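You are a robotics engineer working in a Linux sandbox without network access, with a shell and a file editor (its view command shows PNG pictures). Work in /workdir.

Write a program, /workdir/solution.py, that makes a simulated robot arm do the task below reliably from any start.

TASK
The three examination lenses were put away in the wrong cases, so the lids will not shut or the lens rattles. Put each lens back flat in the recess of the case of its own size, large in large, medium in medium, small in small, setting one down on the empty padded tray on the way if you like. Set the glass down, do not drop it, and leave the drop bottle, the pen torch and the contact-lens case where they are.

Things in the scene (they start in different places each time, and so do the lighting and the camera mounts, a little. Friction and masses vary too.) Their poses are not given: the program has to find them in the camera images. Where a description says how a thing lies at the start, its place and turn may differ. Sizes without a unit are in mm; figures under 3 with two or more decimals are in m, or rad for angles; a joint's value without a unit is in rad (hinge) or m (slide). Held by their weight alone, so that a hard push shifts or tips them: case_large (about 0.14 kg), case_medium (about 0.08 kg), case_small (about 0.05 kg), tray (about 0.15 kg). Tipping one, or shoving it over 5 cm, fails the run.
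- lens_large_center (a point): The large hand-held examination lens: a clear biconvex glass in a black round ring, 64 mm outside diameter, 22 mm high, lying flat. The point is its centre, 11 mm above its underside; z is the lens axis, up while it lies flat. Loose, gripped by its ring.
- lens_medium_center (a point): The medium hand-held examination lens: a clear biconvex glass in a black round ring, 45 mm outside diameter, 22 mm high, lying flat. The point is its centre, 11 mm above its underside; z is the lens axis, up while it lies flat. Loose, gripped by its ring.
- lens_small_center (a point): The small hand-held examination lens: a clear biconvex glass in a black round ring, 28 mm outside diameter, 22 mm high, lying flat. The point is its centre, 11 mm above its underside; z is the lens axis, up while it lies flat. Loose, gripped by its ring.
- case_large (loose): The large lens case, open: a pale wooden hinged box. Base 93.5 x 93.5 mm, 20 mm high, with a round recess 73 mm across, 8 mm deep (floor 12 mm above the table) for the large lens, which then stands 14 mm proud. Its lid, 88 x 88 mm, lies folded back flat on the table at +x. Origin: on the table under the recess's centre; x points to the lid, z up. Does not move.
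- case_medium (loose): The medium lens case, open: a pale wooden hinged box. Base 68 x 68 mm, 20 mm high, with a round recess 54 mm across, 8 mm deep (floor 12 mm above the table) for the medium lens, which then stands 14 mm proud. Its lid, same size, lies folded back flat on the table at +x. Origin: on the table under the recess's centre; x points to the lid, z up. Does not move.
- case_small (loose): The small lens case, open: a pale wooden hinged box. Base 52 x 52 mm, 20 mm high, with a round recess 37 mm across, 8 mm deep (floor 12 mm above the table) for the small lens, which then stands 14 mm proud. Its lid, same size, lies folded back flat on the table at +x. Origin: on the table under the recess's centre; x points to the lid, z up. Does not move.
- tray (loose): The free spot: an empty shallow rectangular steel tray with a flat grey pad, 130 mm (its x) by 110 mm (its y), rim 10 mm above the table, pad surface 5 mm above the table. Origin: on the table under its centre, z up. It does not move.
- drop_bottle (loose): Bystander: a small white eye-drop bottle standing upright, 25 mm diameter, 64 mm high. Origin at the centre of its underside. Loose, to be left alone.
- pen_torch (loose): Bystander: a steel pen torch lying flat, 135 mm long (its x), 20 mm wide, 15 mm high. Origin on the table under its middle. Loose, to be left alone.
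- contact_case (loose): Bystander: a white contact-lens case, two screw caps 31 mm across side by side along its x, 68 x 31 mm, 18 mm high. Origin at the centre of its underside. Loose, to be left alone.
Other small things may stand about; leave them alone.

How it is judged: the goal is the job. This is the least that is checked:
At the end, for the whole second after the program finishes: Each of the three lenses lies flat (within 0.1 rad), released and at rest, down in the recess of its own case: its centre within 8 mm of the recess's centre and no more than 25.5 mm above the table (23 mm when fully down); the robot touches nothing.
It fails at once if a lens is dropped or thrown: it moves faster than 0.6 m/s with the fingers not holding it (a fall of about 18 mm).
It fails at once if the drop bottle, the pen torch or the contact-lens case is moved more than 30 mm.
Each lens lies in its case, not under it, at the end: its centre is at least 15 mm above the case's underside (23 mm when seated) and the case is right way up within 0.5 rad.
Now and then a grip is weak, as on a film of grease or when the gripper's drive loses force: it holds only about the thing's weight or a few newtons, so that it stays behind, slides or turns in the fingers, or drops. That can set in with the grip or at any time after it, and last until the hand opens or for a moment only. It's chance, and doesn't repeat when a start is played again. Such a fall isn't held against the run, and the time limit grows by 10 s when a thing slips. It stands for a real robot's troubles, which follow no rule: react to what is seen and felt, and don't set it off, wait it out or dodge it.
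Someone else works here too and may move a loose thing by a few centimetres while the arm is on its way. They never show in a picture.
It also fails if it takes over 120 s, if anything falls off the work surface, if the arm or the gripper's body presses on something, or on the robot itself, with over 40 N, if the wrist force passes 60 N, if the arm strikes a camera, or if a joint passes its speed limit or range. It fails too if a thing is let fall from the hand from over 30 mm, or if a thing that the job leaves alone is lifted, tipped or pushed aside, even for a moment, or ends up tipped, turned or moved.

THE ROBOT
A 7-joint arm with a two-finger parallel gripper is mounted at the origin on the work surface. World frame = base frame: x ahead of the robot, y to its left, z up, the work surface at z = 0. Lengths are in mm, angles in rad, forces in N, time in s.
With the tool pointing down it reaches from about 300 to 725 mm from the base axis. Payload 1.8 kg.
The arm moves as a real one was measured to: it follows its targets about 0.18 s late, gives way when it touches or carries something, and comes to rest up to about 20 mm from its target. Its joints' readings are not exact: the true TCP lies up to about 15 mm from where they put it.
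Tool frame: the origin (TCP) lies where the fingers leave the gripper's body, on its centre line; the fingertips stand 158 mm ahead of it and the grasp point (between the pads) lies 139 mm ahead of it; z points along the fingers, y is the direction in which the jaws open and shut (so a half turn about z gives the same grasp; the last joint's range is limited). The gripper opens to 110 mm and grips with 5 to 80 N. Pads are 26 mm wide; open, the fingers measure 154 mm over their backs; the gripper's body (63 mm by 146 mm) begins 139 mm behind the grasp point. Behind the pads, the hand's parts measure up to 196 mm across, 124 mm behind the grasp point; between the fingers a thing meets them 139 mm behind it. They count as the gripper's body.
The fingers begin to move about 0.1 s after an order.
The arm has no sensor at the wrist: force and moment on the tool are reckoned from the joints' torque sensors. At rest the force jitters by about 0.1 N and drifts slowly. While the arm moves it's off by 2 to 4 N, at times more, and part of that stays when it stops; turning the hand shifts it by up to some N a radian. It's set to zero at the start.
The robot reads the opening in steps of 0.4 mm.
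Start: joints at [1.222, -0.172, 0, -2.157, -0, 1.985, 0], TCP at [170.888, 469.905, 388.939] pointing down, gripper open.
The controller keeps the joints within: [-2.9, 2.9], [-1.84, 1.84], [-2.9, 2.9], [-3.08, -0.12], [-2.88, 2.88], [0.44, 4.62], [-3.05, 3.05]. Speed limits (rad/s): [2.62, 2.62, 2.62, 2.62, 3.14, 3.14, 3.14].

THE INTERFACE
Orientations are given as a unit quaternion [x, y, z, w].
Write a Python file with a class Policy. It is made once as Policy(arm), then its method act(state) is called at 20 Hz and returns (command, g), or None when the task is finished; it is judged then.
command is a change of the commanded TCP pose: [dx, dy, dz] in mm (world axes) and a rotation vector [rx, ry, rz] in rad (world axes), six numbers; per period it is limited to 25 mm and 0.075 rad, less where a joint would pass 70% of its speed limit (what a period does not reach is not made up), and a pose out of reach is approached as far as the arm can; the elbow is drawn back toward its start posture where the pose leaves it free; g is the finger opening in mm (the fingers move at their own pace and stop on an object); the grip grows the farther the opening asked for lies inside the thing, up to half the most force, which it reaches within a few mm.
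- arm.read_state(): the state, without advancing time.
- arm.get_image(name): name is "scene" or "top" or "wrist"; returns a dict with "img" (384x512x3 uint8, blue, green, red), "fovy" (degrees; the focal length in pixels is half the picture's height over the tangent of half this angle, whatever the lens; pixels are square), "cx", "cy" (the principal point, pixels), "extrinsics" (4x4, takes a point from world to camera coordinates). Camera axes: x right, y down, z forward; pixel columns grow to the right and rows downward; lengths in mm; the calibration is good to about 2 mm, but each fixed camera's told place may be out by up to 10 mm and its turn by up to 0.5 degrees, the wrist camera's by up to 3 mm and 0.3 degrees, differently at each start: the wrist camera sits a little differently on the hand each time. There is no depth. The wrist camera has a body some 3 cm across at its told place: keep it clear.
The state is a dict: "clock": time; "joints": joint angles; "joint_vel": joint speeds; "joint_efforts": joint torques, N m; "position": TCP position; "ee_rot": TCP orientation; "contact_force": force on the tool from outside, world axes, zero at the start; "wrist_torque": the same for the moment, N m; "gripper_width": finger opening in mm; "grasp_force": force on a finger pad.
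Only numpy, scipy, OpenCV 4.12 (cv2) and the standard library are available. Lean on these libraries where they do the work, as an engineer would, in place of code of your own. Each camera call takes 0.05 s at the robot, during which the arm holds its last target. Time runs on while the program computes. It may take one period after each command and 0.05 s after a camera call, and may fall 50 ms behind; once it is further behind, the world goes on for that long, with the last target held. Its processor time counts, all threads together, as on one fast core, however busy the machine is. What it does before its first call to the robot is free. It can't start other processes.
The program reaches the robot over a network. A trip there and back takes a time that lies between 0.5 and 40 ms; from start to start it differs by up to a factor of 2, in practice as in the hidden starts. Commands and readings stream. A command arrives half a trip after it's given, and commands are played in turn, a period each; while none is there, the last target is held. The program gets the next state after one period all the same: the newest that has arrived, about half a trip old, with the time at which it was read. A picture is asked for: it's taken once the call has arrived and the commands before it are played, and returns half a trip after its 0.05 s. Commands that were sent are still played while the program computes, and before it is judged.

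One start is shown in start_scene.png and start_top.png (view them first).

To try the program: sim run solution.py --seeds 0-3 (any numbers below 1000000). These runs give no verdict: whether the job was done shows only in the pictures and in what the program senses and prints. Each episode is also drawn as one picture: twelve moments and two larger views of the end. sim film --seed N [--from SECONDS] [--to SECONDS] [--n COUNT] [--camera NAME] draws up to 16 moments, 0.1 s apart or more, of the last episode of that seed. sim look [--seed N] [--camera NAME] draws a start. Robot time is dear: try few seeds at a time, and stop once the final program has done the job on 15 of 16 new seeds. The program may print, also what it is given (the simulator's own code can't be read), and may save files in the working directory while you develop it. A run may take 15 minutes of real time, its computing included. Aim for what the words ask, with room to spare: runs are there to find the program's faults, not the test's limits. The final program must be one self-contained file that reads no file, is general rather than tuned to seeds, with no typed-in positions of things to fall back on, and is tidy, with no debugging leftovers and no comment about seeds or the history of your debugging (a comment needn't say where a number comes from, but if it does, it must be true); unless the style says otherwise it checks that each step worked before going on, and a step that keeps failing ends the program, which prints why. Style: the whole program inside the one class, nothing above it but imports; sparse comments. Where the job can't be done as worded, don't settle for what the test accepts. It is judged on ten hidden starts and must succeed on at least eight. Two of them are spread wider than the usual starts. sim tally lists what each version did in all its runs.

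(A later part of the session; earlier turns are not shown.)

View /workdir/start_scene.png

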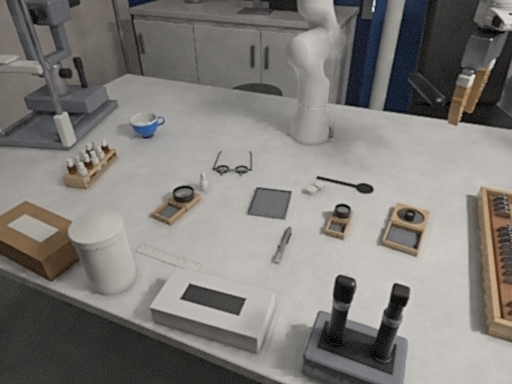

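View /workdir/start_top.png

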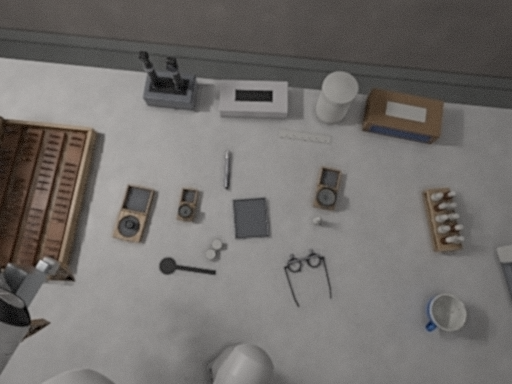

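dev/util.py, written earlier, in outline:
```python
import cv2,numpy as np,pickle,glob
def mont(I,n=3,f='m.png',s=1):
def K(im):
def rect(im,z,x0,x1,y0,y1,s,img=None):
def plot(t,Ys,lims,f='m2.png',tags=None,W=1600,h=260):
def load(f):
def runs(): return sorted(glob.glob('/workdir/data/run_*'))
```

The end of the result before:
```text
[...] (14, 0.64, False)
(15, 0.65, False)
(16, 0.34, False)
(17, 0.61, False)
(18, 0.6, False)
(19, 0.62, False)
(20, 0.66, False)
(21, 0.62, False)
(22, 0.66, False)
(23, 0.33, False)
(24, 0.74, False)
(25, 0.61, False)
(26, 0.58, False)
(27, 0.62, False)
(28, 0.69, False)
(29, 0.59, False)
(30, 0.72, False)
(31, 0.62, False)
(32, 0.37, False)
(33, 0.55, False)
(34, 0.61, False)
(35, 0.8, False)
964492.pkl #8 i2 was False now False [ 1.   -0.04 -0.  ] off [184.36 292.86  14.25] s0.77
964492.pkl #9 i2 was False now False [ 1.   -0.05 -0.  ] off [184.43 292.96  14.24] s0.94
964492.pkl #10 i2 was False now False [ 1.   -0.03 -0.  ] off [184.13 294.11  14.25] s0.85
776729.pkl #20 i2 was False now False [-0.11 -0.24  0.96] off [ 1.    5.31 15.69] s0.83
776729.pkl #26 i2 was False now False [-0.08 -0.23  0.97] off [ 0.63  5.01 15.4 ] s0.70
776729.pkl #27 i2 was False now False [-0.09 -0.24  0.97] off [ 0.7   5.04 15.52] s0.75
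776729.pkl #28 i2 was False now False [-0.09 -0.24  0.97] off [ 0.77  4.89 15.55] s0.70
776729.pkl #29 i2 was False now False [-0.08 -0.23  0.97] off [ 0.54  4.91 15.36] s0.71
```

```bash
cd /workdir && awk 'length>120{print FNR": "length}' solution.py; md5sum solution.py; sim run solution.py --seeds 104-107
```

```text
1c9e0300479298643b4b987d2ffa2e63  solution.py
seed 104: ran (70.99 s, 1.58 s of it while the program computed)
  peaks (forces smoothed over 0.04 s; joint_speed as a share of its limit): {'wrist_N': 5.15, 'joint_speed': 0.26}
  printed:
    13.5 s, large lens: grip of 2 N at 63 mm
    All three lenses are in their cases after 69.5 s.
seed 105: ran (76.07 s, 1.24 s of it while the program computed)
  peaks (forces smoothed over 0.04 s; joint_speed as a share of its limit): {'wrist_N': 6.06, 'joint_speed': 0.4}
  printed:
    48.2 s, small lens: grip of 2 N at 26 mm
    All three lenses are in their cases after 74.6 s.
seed 106: ran (71.47 s, 1.25 s of it while the program computed)
  peaks (forces smoothed over 0.04 s; joint_speed as a share of its limit): {'wrist_N': 4.22, 'joint_speed': 0.32}
  printed:
    All three lenses are in their cases after 70.0 s.
seed 107: ran (76.77 s, 1.18 s of it while the program computed)
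  peaks (forces smoothed over 0.04 s; joint_speed as a share of its limit): {'wrist_N': 5.02, 'joint_speed': 0.28}
  printed:
    16.7 s, large lens: grip of 3 N at 63 mm
    All three lenses are in their cases after 75.3 s.
seed 104 drawn, picture: /workdir/pics/film_33_104.png
seed 105 drawn, picture: /workdir/pics/film_33_105.png
seed 106 drawn, picture: /workdir/pics/film_33_106.png
seed 107 drawn, picture: /workdir/pics/film_33_107.png
4 run
```

```bash
cd /workdir && cat > dev/ends.py <<'E'
import sys,cv2,glob,numpy as np
from util import mont
O=[]
for s in sys.argv[1:]:
    im=cv2.imread(sorted(glob.glob('pics/film_*_%s.png'%s),key=lambda f:int(f.split('_')[1]))[-1])[675:]
    a=im[40:340,130:430];b=cv2.resize(im[90:300,720:1140],(750,375),interpolation=cv2.INTER_CUBIC)
    o=np.hstack([cv2.resize(a,(375,375)),b]);cv2.putText(o,s,(5,20),0,.7,(0,0,255),2);O.append(o)
mont(O,2 if len(O)>2 else 1)
E
python3 dev/ends.py 104 105 106 107
```

View /workdir/m.png

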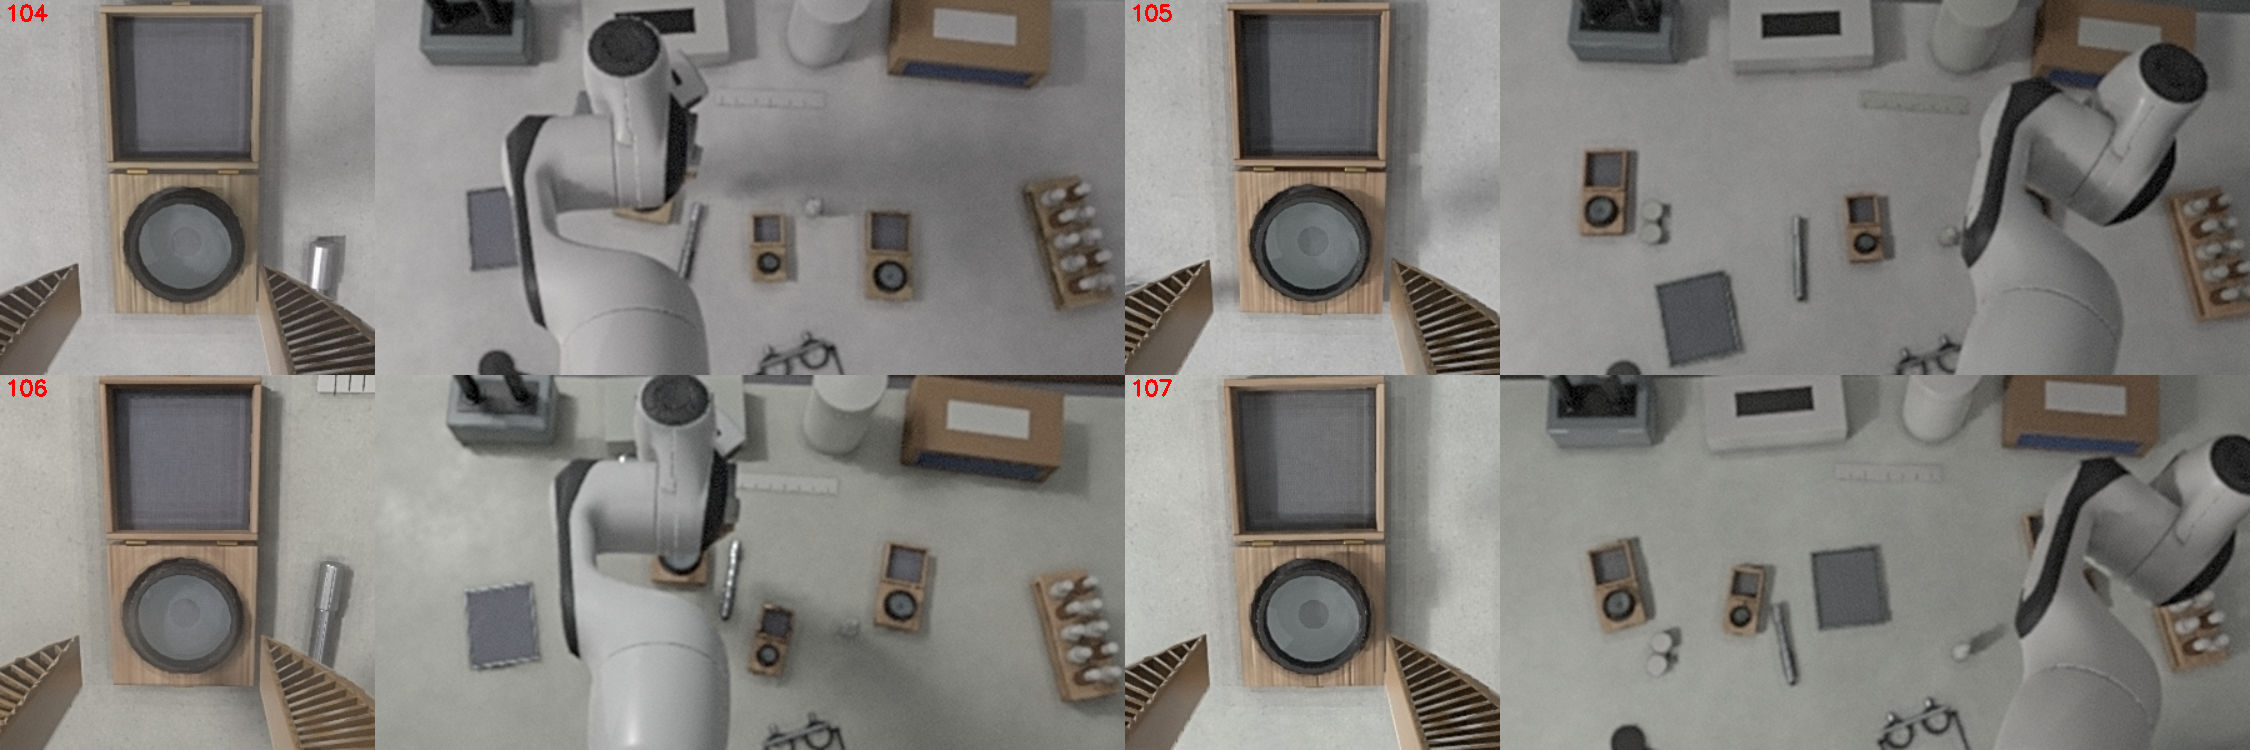

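```bash
cd /workdir && sim run solution.py --seeds 108-111 && python3 dev/ends.py 108 109 110 111
```

View /workdir/m.png

```text
seed 108: ran (70.43 s, 1.53 s of it while the program computed)
  peaks (forces smoothed over 0.04 s; joint_speed as a share of its limit): {'wrist_N': 4.59, 'joint_speed': 0.32}
  printed:
    All three lenses are in their cases after 69.0 s.
seed 109: ran (77.98 s, 1.18 s of it while the program computed)
  peaks (forces smoothed over 0.04 s; joint_speed as a share of its limit): {'wrist_N': 4.19, 'joint_speed': 0.25}
  printed:
    All three lenses are in their cases after 76.5 s.
seed 110: ran (76.06 s, 1.34 s of it while the program computed)
  peaks (forces smoothed over 0.04 s; joint_speed as a share of its limit): {'wrist_N': 3.62, 'joint_speed': 0.35}
  printed:
    All three lenses are in their cases after 74.6 s.
seed 111: ran (70.1 s, 1.23 s of it while the program computed)
  peaks (forces smoothed over 0.04 s; joint_speed as a share of its limit): {'wrist_N': 3.88, 'joint_speed': 0.3}
  printed:
    All three lenses are in their cases after 68.6 s.
seed 108 drawn, picture: /workdir/pics/film_37_108.png
seed 109 drawn, picture: /workdir/pics/film_37_109.png
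seed 110 drawn, picture: /workdir/pics/film_37_110.png
seed 111 drawn, picture: /workdir/pics/film_37_111.png
4 run
```

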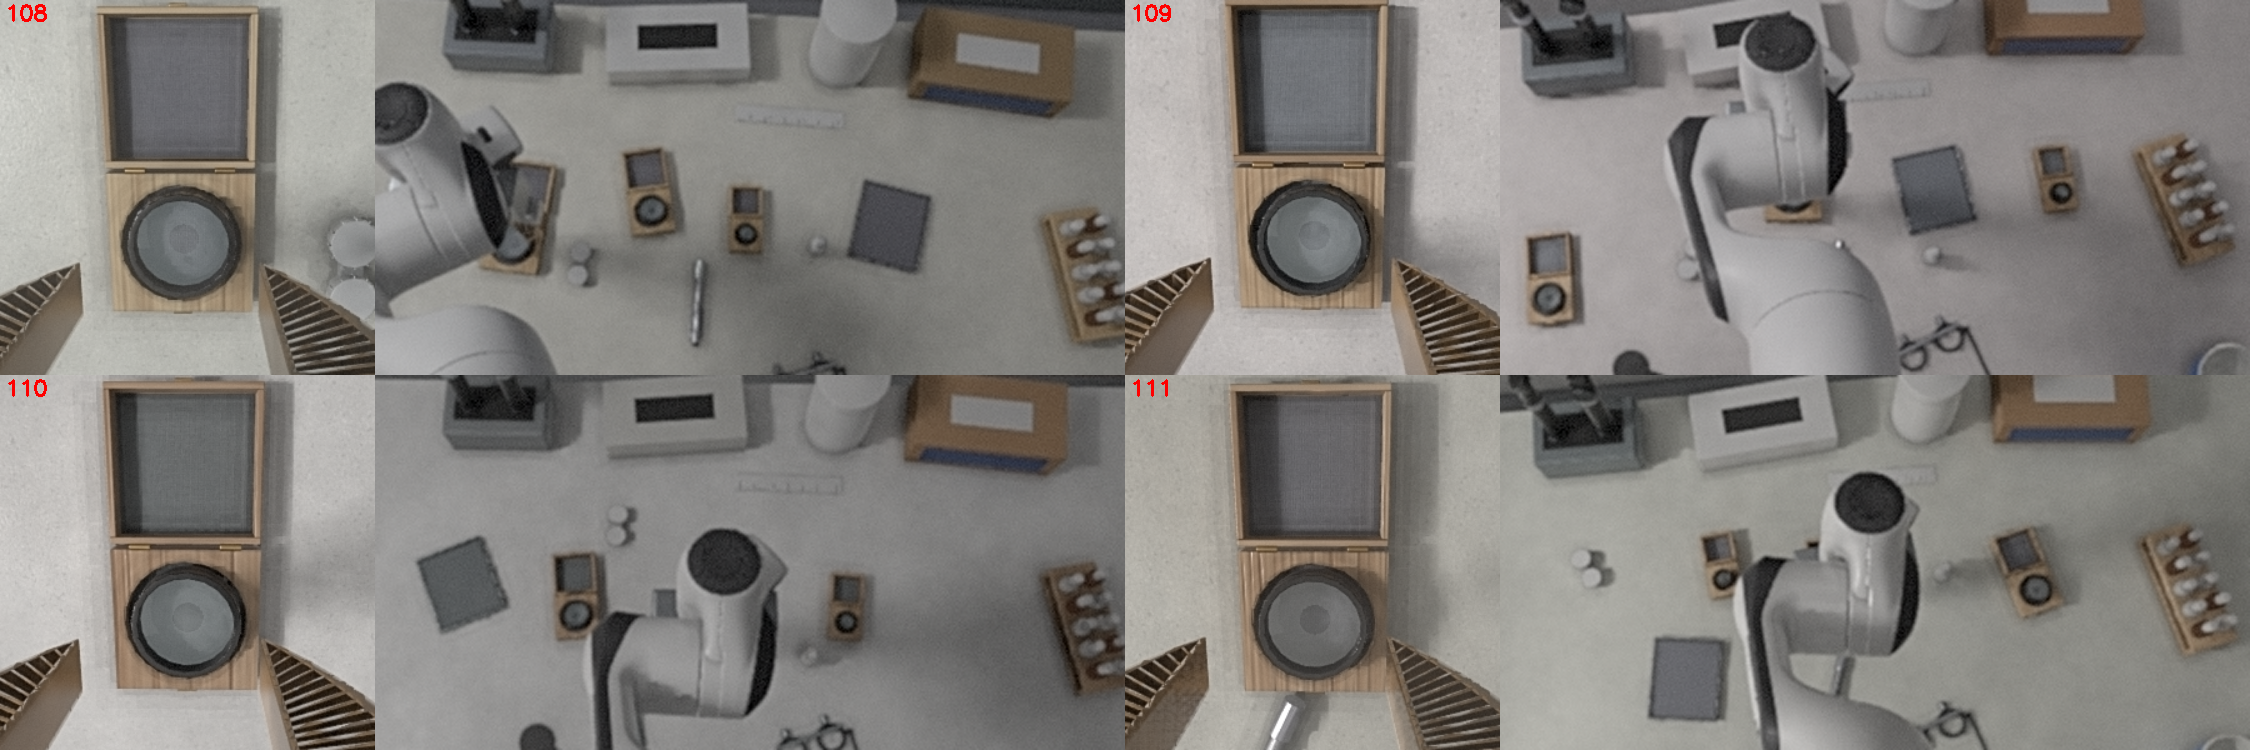

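```bash
cd /workdir && sim run solution.py --seeds 112-115 && python3 dev/ends.py 112 113 114 115
```

View /workdir/m.png

```text
seed 112: ran (77.02 s, 1.38 s of it while the program computed)
  peaks (forces smoothed over 0.04 s; joint_speed as a share of its limit): {'wrist_N': 3.93, 'joint_speed': 0.29}
  printed:
    All three lenses are in their cases after 75.5 s.
seed 113: ran (70.96 s, 1.3 s of it while the program computed)
  peaks (forces smoothed over 0.04 s; joint_speed as a share of its limit): {'wrist_N': 5.71, 'joint_speed': 0.21}
  printed:
    All three lenses are in their cases after 69.5 s.
seed 114: ran (73.75 s, 1.47 s of it while the program computed)
  peaks (forces smoothed over 0.04 s; joint_speed as a share of its limit): {'wrist_N': 3.51, 'joint_speed': 0.29}
  printed:
    All three lenses are in their cases after 72.3 s.
seed 115: ran (73.58 s, 1.43 s of it while the program computed)
  peaks (forces smoothed over 0.04 s; joint_speed as a share of its limit): {'wrist_N': 5.15, 'joint_speed': 0.18}
  printed:
    All three lenses are in their cases after 72.1 s.
seed 112 drawn, picture: /workdir/pics/film_41_112.png
seed 113 drawn, picture: /workdir/pics/film_41_113.png
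seed 114 drawn, picture: /workdir/pics/film_41_114.png
seed 115 drawn, picture: /workdir/pics/film_41_115.png
4 run
```

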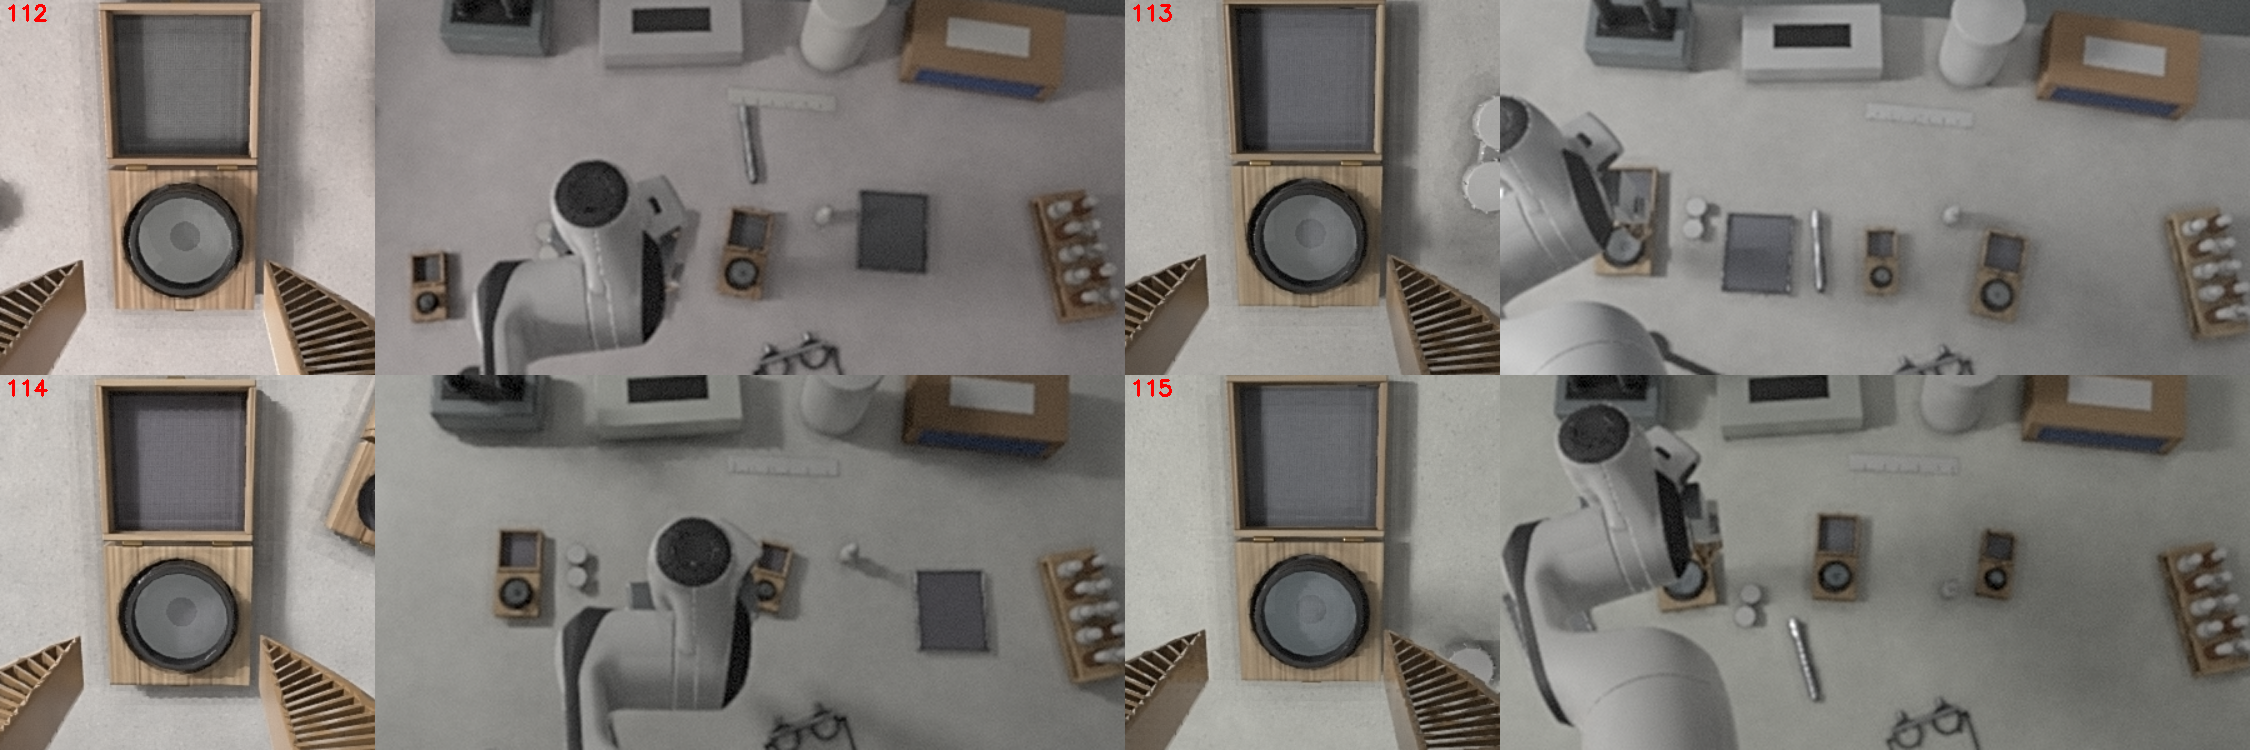

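```bash
cd /workdir && sim run solution.py --seeds 116-119 && python3 dev/ends.py 116 117 118 119; sim tally | tail -9; md5sum solution.py
```

View /workdir/m.png

```text
seed 116: ran (81.7 s, 1.37 s of it while the program computed)
  peaks (forces smoothed over 0.04 s; joint_speed as a share of its limit): {'wrist_N': 3.76, 'joint_speed': 0.4}
  printed:
    14.4 s, large lens: it slipped out of the fingers
    All three lenses are in their cases after 80.2 s.
seed 117: ran (75.09 s, 1.4 s of it while the program computed)
  peaks (forces smoothed over 0.04 s; joint_speed as a share of its limit): {'wrist_N': 4.58, 'joint_speed': 0.29}
  printed:
    All three lenses are in their cases after 73.6 s.
seed 118: ran (77.31 s, 1.46 s of it while the program computed)
  peaks (forces smoothed over 0.04 s; joint_speed as a share of its limit): {'wrist_N': 3.85, 'joint_speed': 0.41}
  printed:
    50.0 s, small lens: grip of 1 N at 27 mm
    All three lenses are in their cases after 75.8 s.
seed 119: ran (74.37 s, 1.42 s of it while the program computed)
  peaks (forces smoothed over 0.04 s; joint_speed as a share of its limit): {'wrist_N': 4.54, 'joint_speed': 0.22}
  printed:
    All three lenses are in their cases after 72.9 s.
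seed 116 drawn, picture: /workdir/pics/film_45_116.png
seed 117 drawn, picture: /workdir/pics/film_45_117.png
seed 118 drawn, picture: /workdir/pics/film_45_118.png
seed 119 drawn, picture: /workdir/pics/film_45_119.png
4 run
version 7, dev/logged.py: 1 runs, on seeds 11; peak wrist force 5 N, highest fall 1 mm, largest shift of a thing to be left alone 0 mm
version 8, dev/logged.py: 1 runs, on seeds 12; peak wrist force 5 N, highest fall 1 mm, largest shift of a thing to be left alone 0 mm
version 9, dev/logged.py: 4 runs, on seeds 13-16; peak wrist force 7 N, highest fall 62 mm, largest shift of a thing to be left alone 0 mm
version 10, dev/logged.py: 1 runs, on seeds 17; peak wrist force 6 N, highest fall 1 mm, largest shift of a thing to be left alone 0 mm
version 11, solution.py: 4 runs, on seeds 100-103; peak wrist force 6 N, highest fall 0 mm, largest shift of a thing to be left alone 1 mm
version 12, dev/logged.py: 1 runs, on seeds 100; peak wrist force 4 N, highest fall 0 mm, largest shift of a thing to be left alone 0 mm
version 13, dev/logged.py: 1 runs, on seeds 100; peak wrist force 6 N, highest fall 0 mm, largest shift of a thing to be left alone 0 mm
version 14, dev/logged.py: 2 runs, on seeds 18-19; peak wrist force 3 N, highest fall 55 mm, largest shift of a thing to be left alone 0 mm
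version 15, solution.py as it stands: 16 runs, on seeds 104-119; peak wrist force 6 N, highest fall 0 mm, largest shift of a thing to be left alone 1 mm
1c9e0300479298643b4b987d2ffa2e63  solution.py
```

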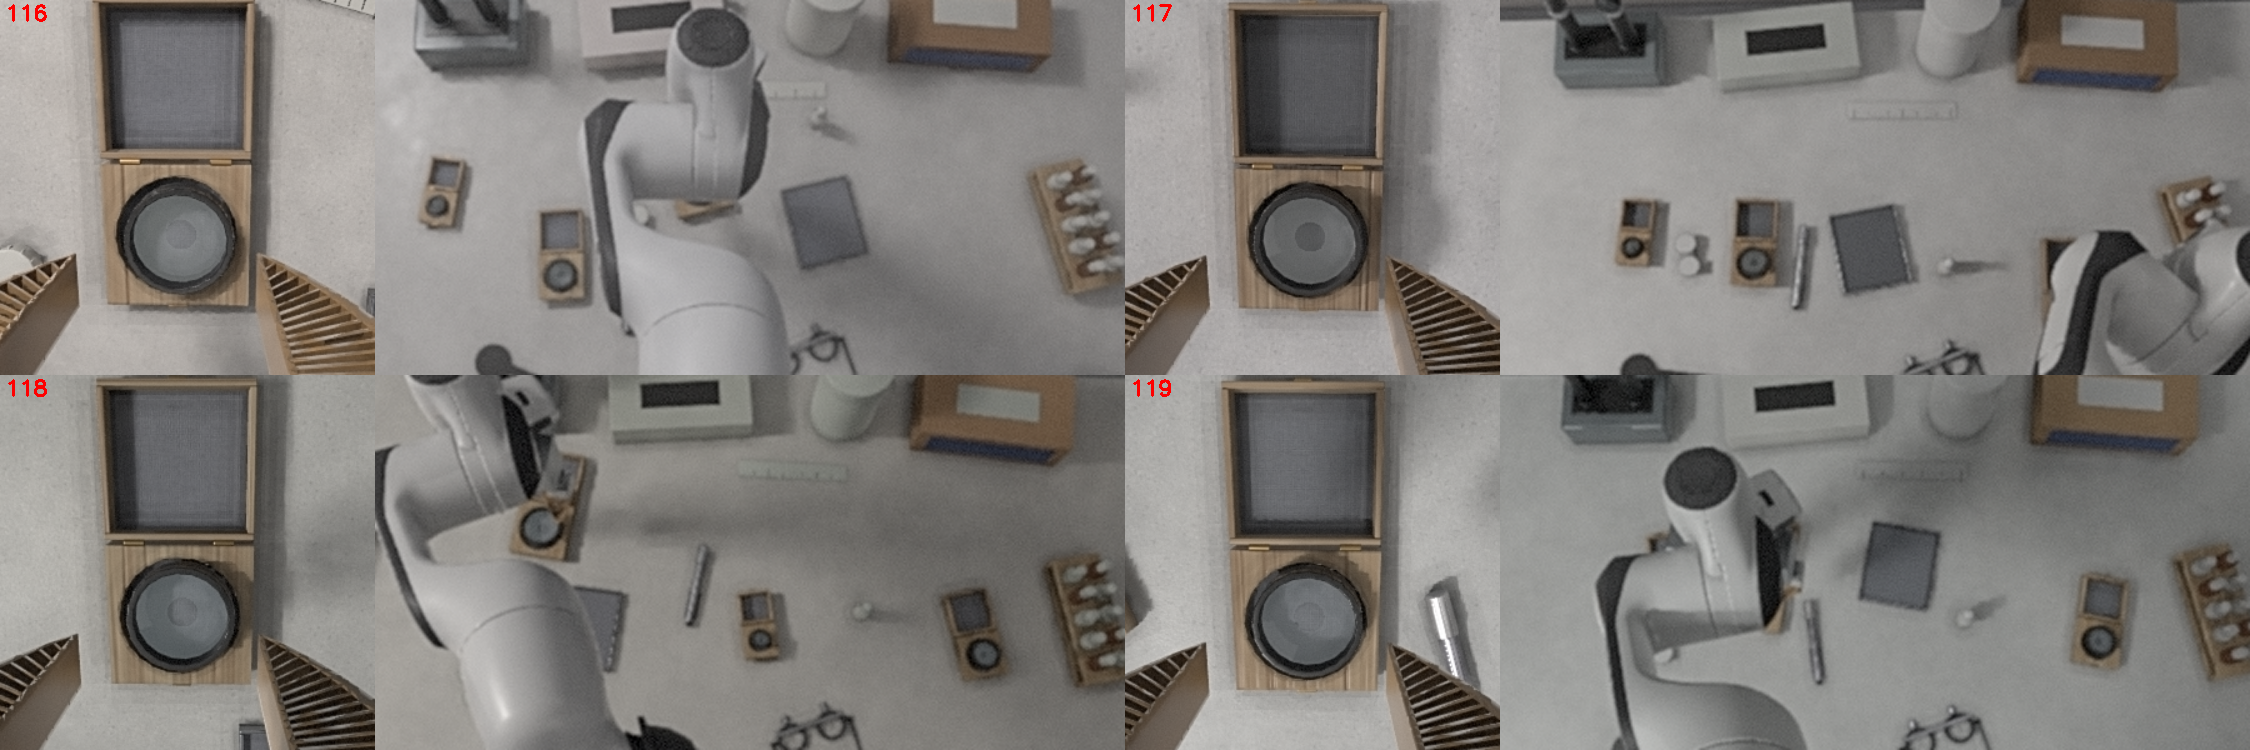

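```bash
cd /workdir && sim film --seed 119 --from 56 --to 66 --n 4 --camera wrist; sim film --seed 119 --n 2 --camera top; sim tally --help | head -20; ls -t pics | head -4
```

```text
picture: /workdir/pics/part_3_119.png
picture: /workdir/pics/part_4_119.png
usage: sim tally [-h] [program]

positional arguments:
  program

options:
  -h, --help  show this help message and exit
part_4_119.png
part_3_119.png
film_45_119.png
film_45_118.png
```

View /workdir/pics/part_3_119.png

View /workdir/pics/part_4_119.png

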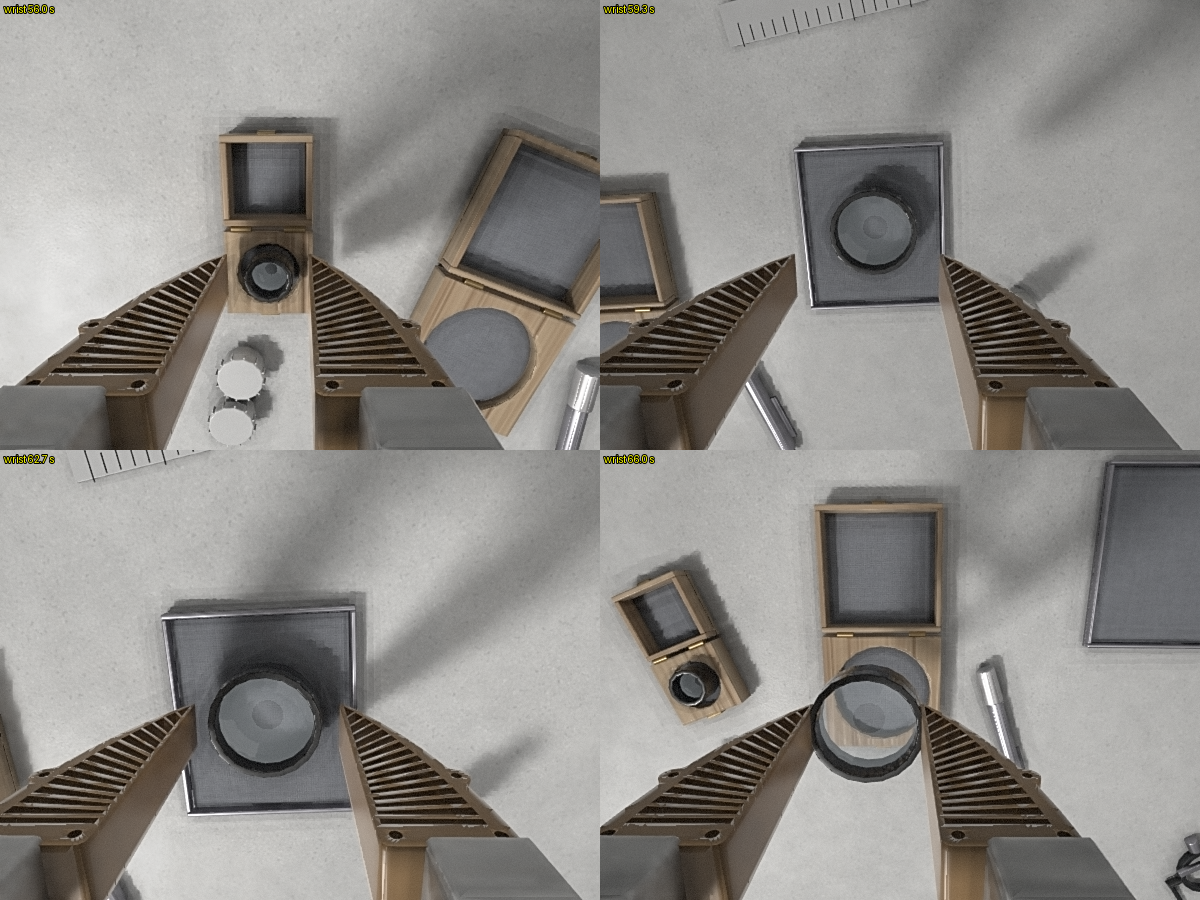

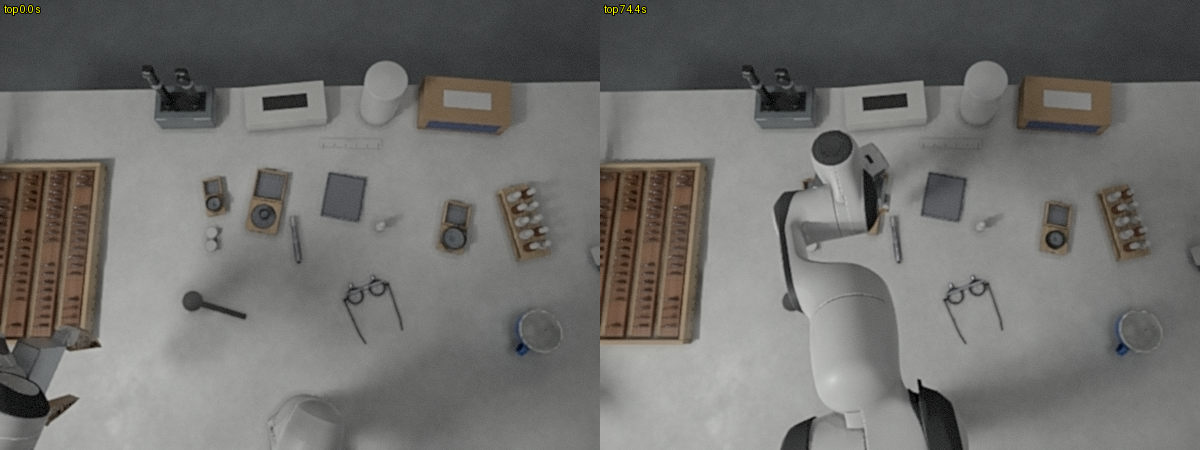

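```bash
cd /workdir && for s in $(seq 104 119); do sim film --seed $s --n 2 --camera top; done > dev/films.txt; cat > dev/t19.py <<'E'
import cv2,numpy as np
from util import mont
O=[]
for l in open('dev/films.txt'):
    f=l.split()[-1];im=cv2.imread(f);a,b=[cv2.GaussianBlur(x[130:290,130:520].astype('f4').mean(2),(0,0),.7) for x in (im[:,:600],im[:,600:])]
    h=lambda x:np.log(x)-cv2.GaussianBlur(np.log(x),(0,0),4)
    d=np.clip(128+700*(h(a)-h(b)),0,255).astype('u1');cv2.putText(d,f[-7:-4],(2,12),0,.45,0);O.append(d)
mont(O,4,s=1.2)
E
python3 dev/t19.py
```

View /workdir/m.png

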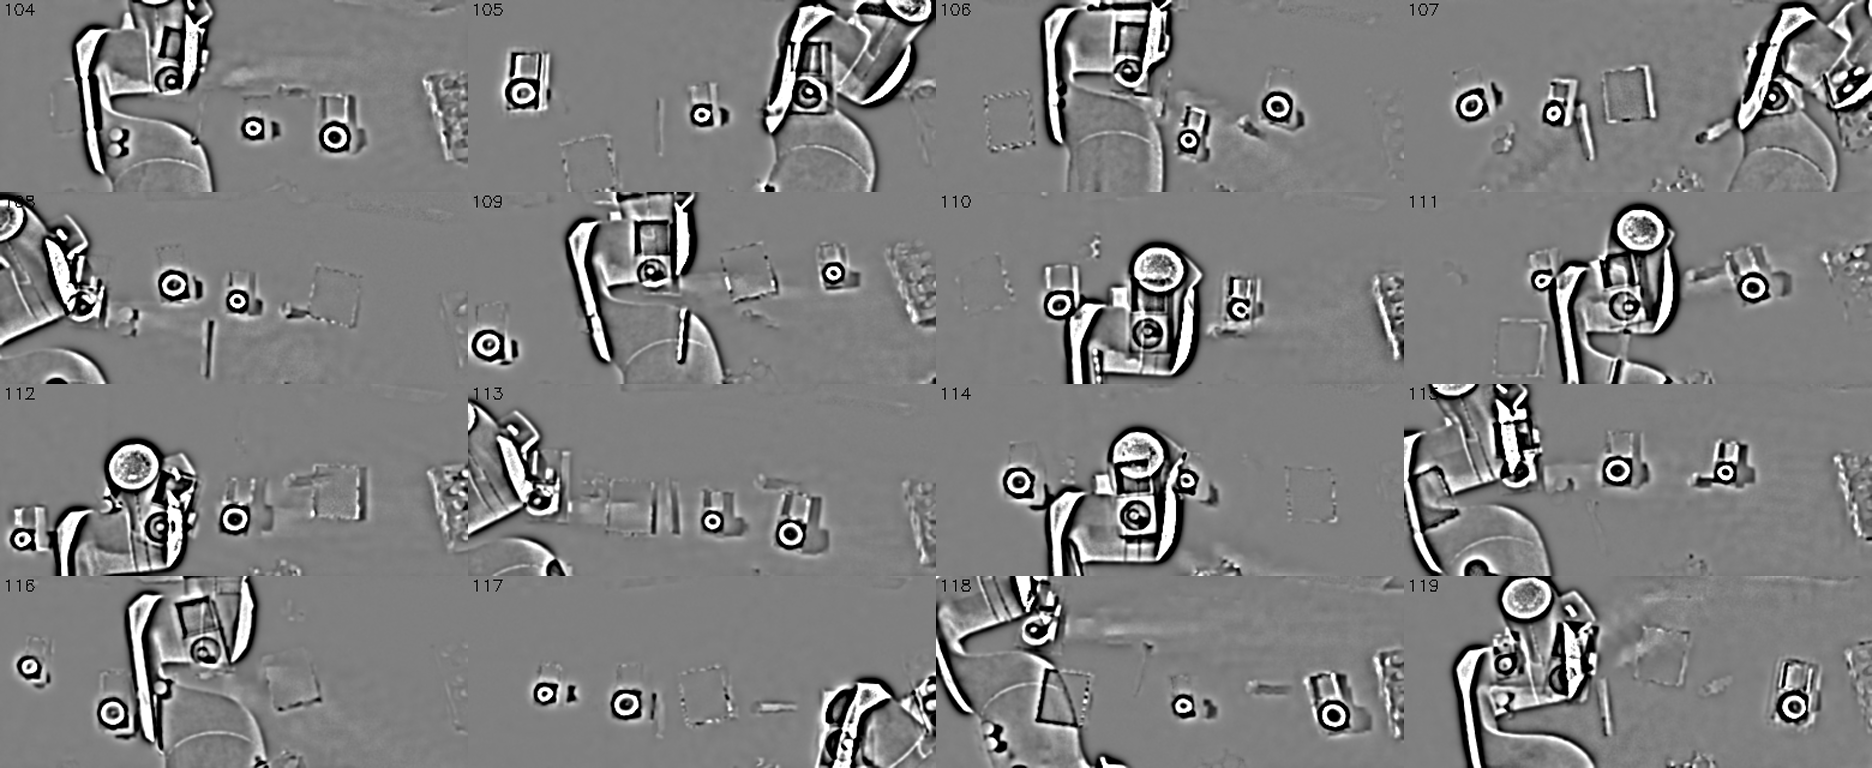

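```bash
cd /workdir && grep -nE "seed|dbg|debug|open\(|pickle|TODO" solution.py; grep -nE "^\S" solution.py; grep -c "" solution.py; grep -n "# " solution.py | grep -v "^[0-9]*:    # " ; md5sum solution.py
```

```text
1:from collections import deque
2:from types import SimpleNamespace
4:import cv2
5:import numpy as np
6:from scipy.optimize import least_squares
7:from scipy.spatial.transform import Rotation
10:class Policy:
925
22:    CASE_SIDE = (88.0, 68.0, 52.0)  # as the cameras show them
31:    GRIP_HEIGHT = 12.0  # fingertips above the underside of the lens
33:    SQUEEZE = 17.0  # more than the pads give under a full grip
88:                        # A falling lens may have struck one that was already home.
175:            # A weak grip lets the lens slide up, so the touch may not be felt: the fingertips stop short anyway.
187:            # Opened wide this low, the fingertips could catch the edge of the recess.
381:        # Its height is seen well only from straight above, where no side wall shows.
387:        # A lens lying in the case goes where the case goes.
419:                # Distance is poorly seen: unless the lens has clearly slid, the depth of the grip counts as much.
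479:            # A shadow is a dark patch too, but it has no streaks of light along the axis.
491:        # Down in a recess, the edge of the recess would be taken for the outside of the ring.
549:            # Gloss on the ring can feign a slight tilt, and a steep one can look just like none.
637:        half = self.CASE_SIDE[j] / 2 + 0.2  # colour bleeds a little past the wood
639:        # Where a side wall shows, its foot is the outline.
1c9e0300479298643b4b987d2ffa2e63  solution.py
```

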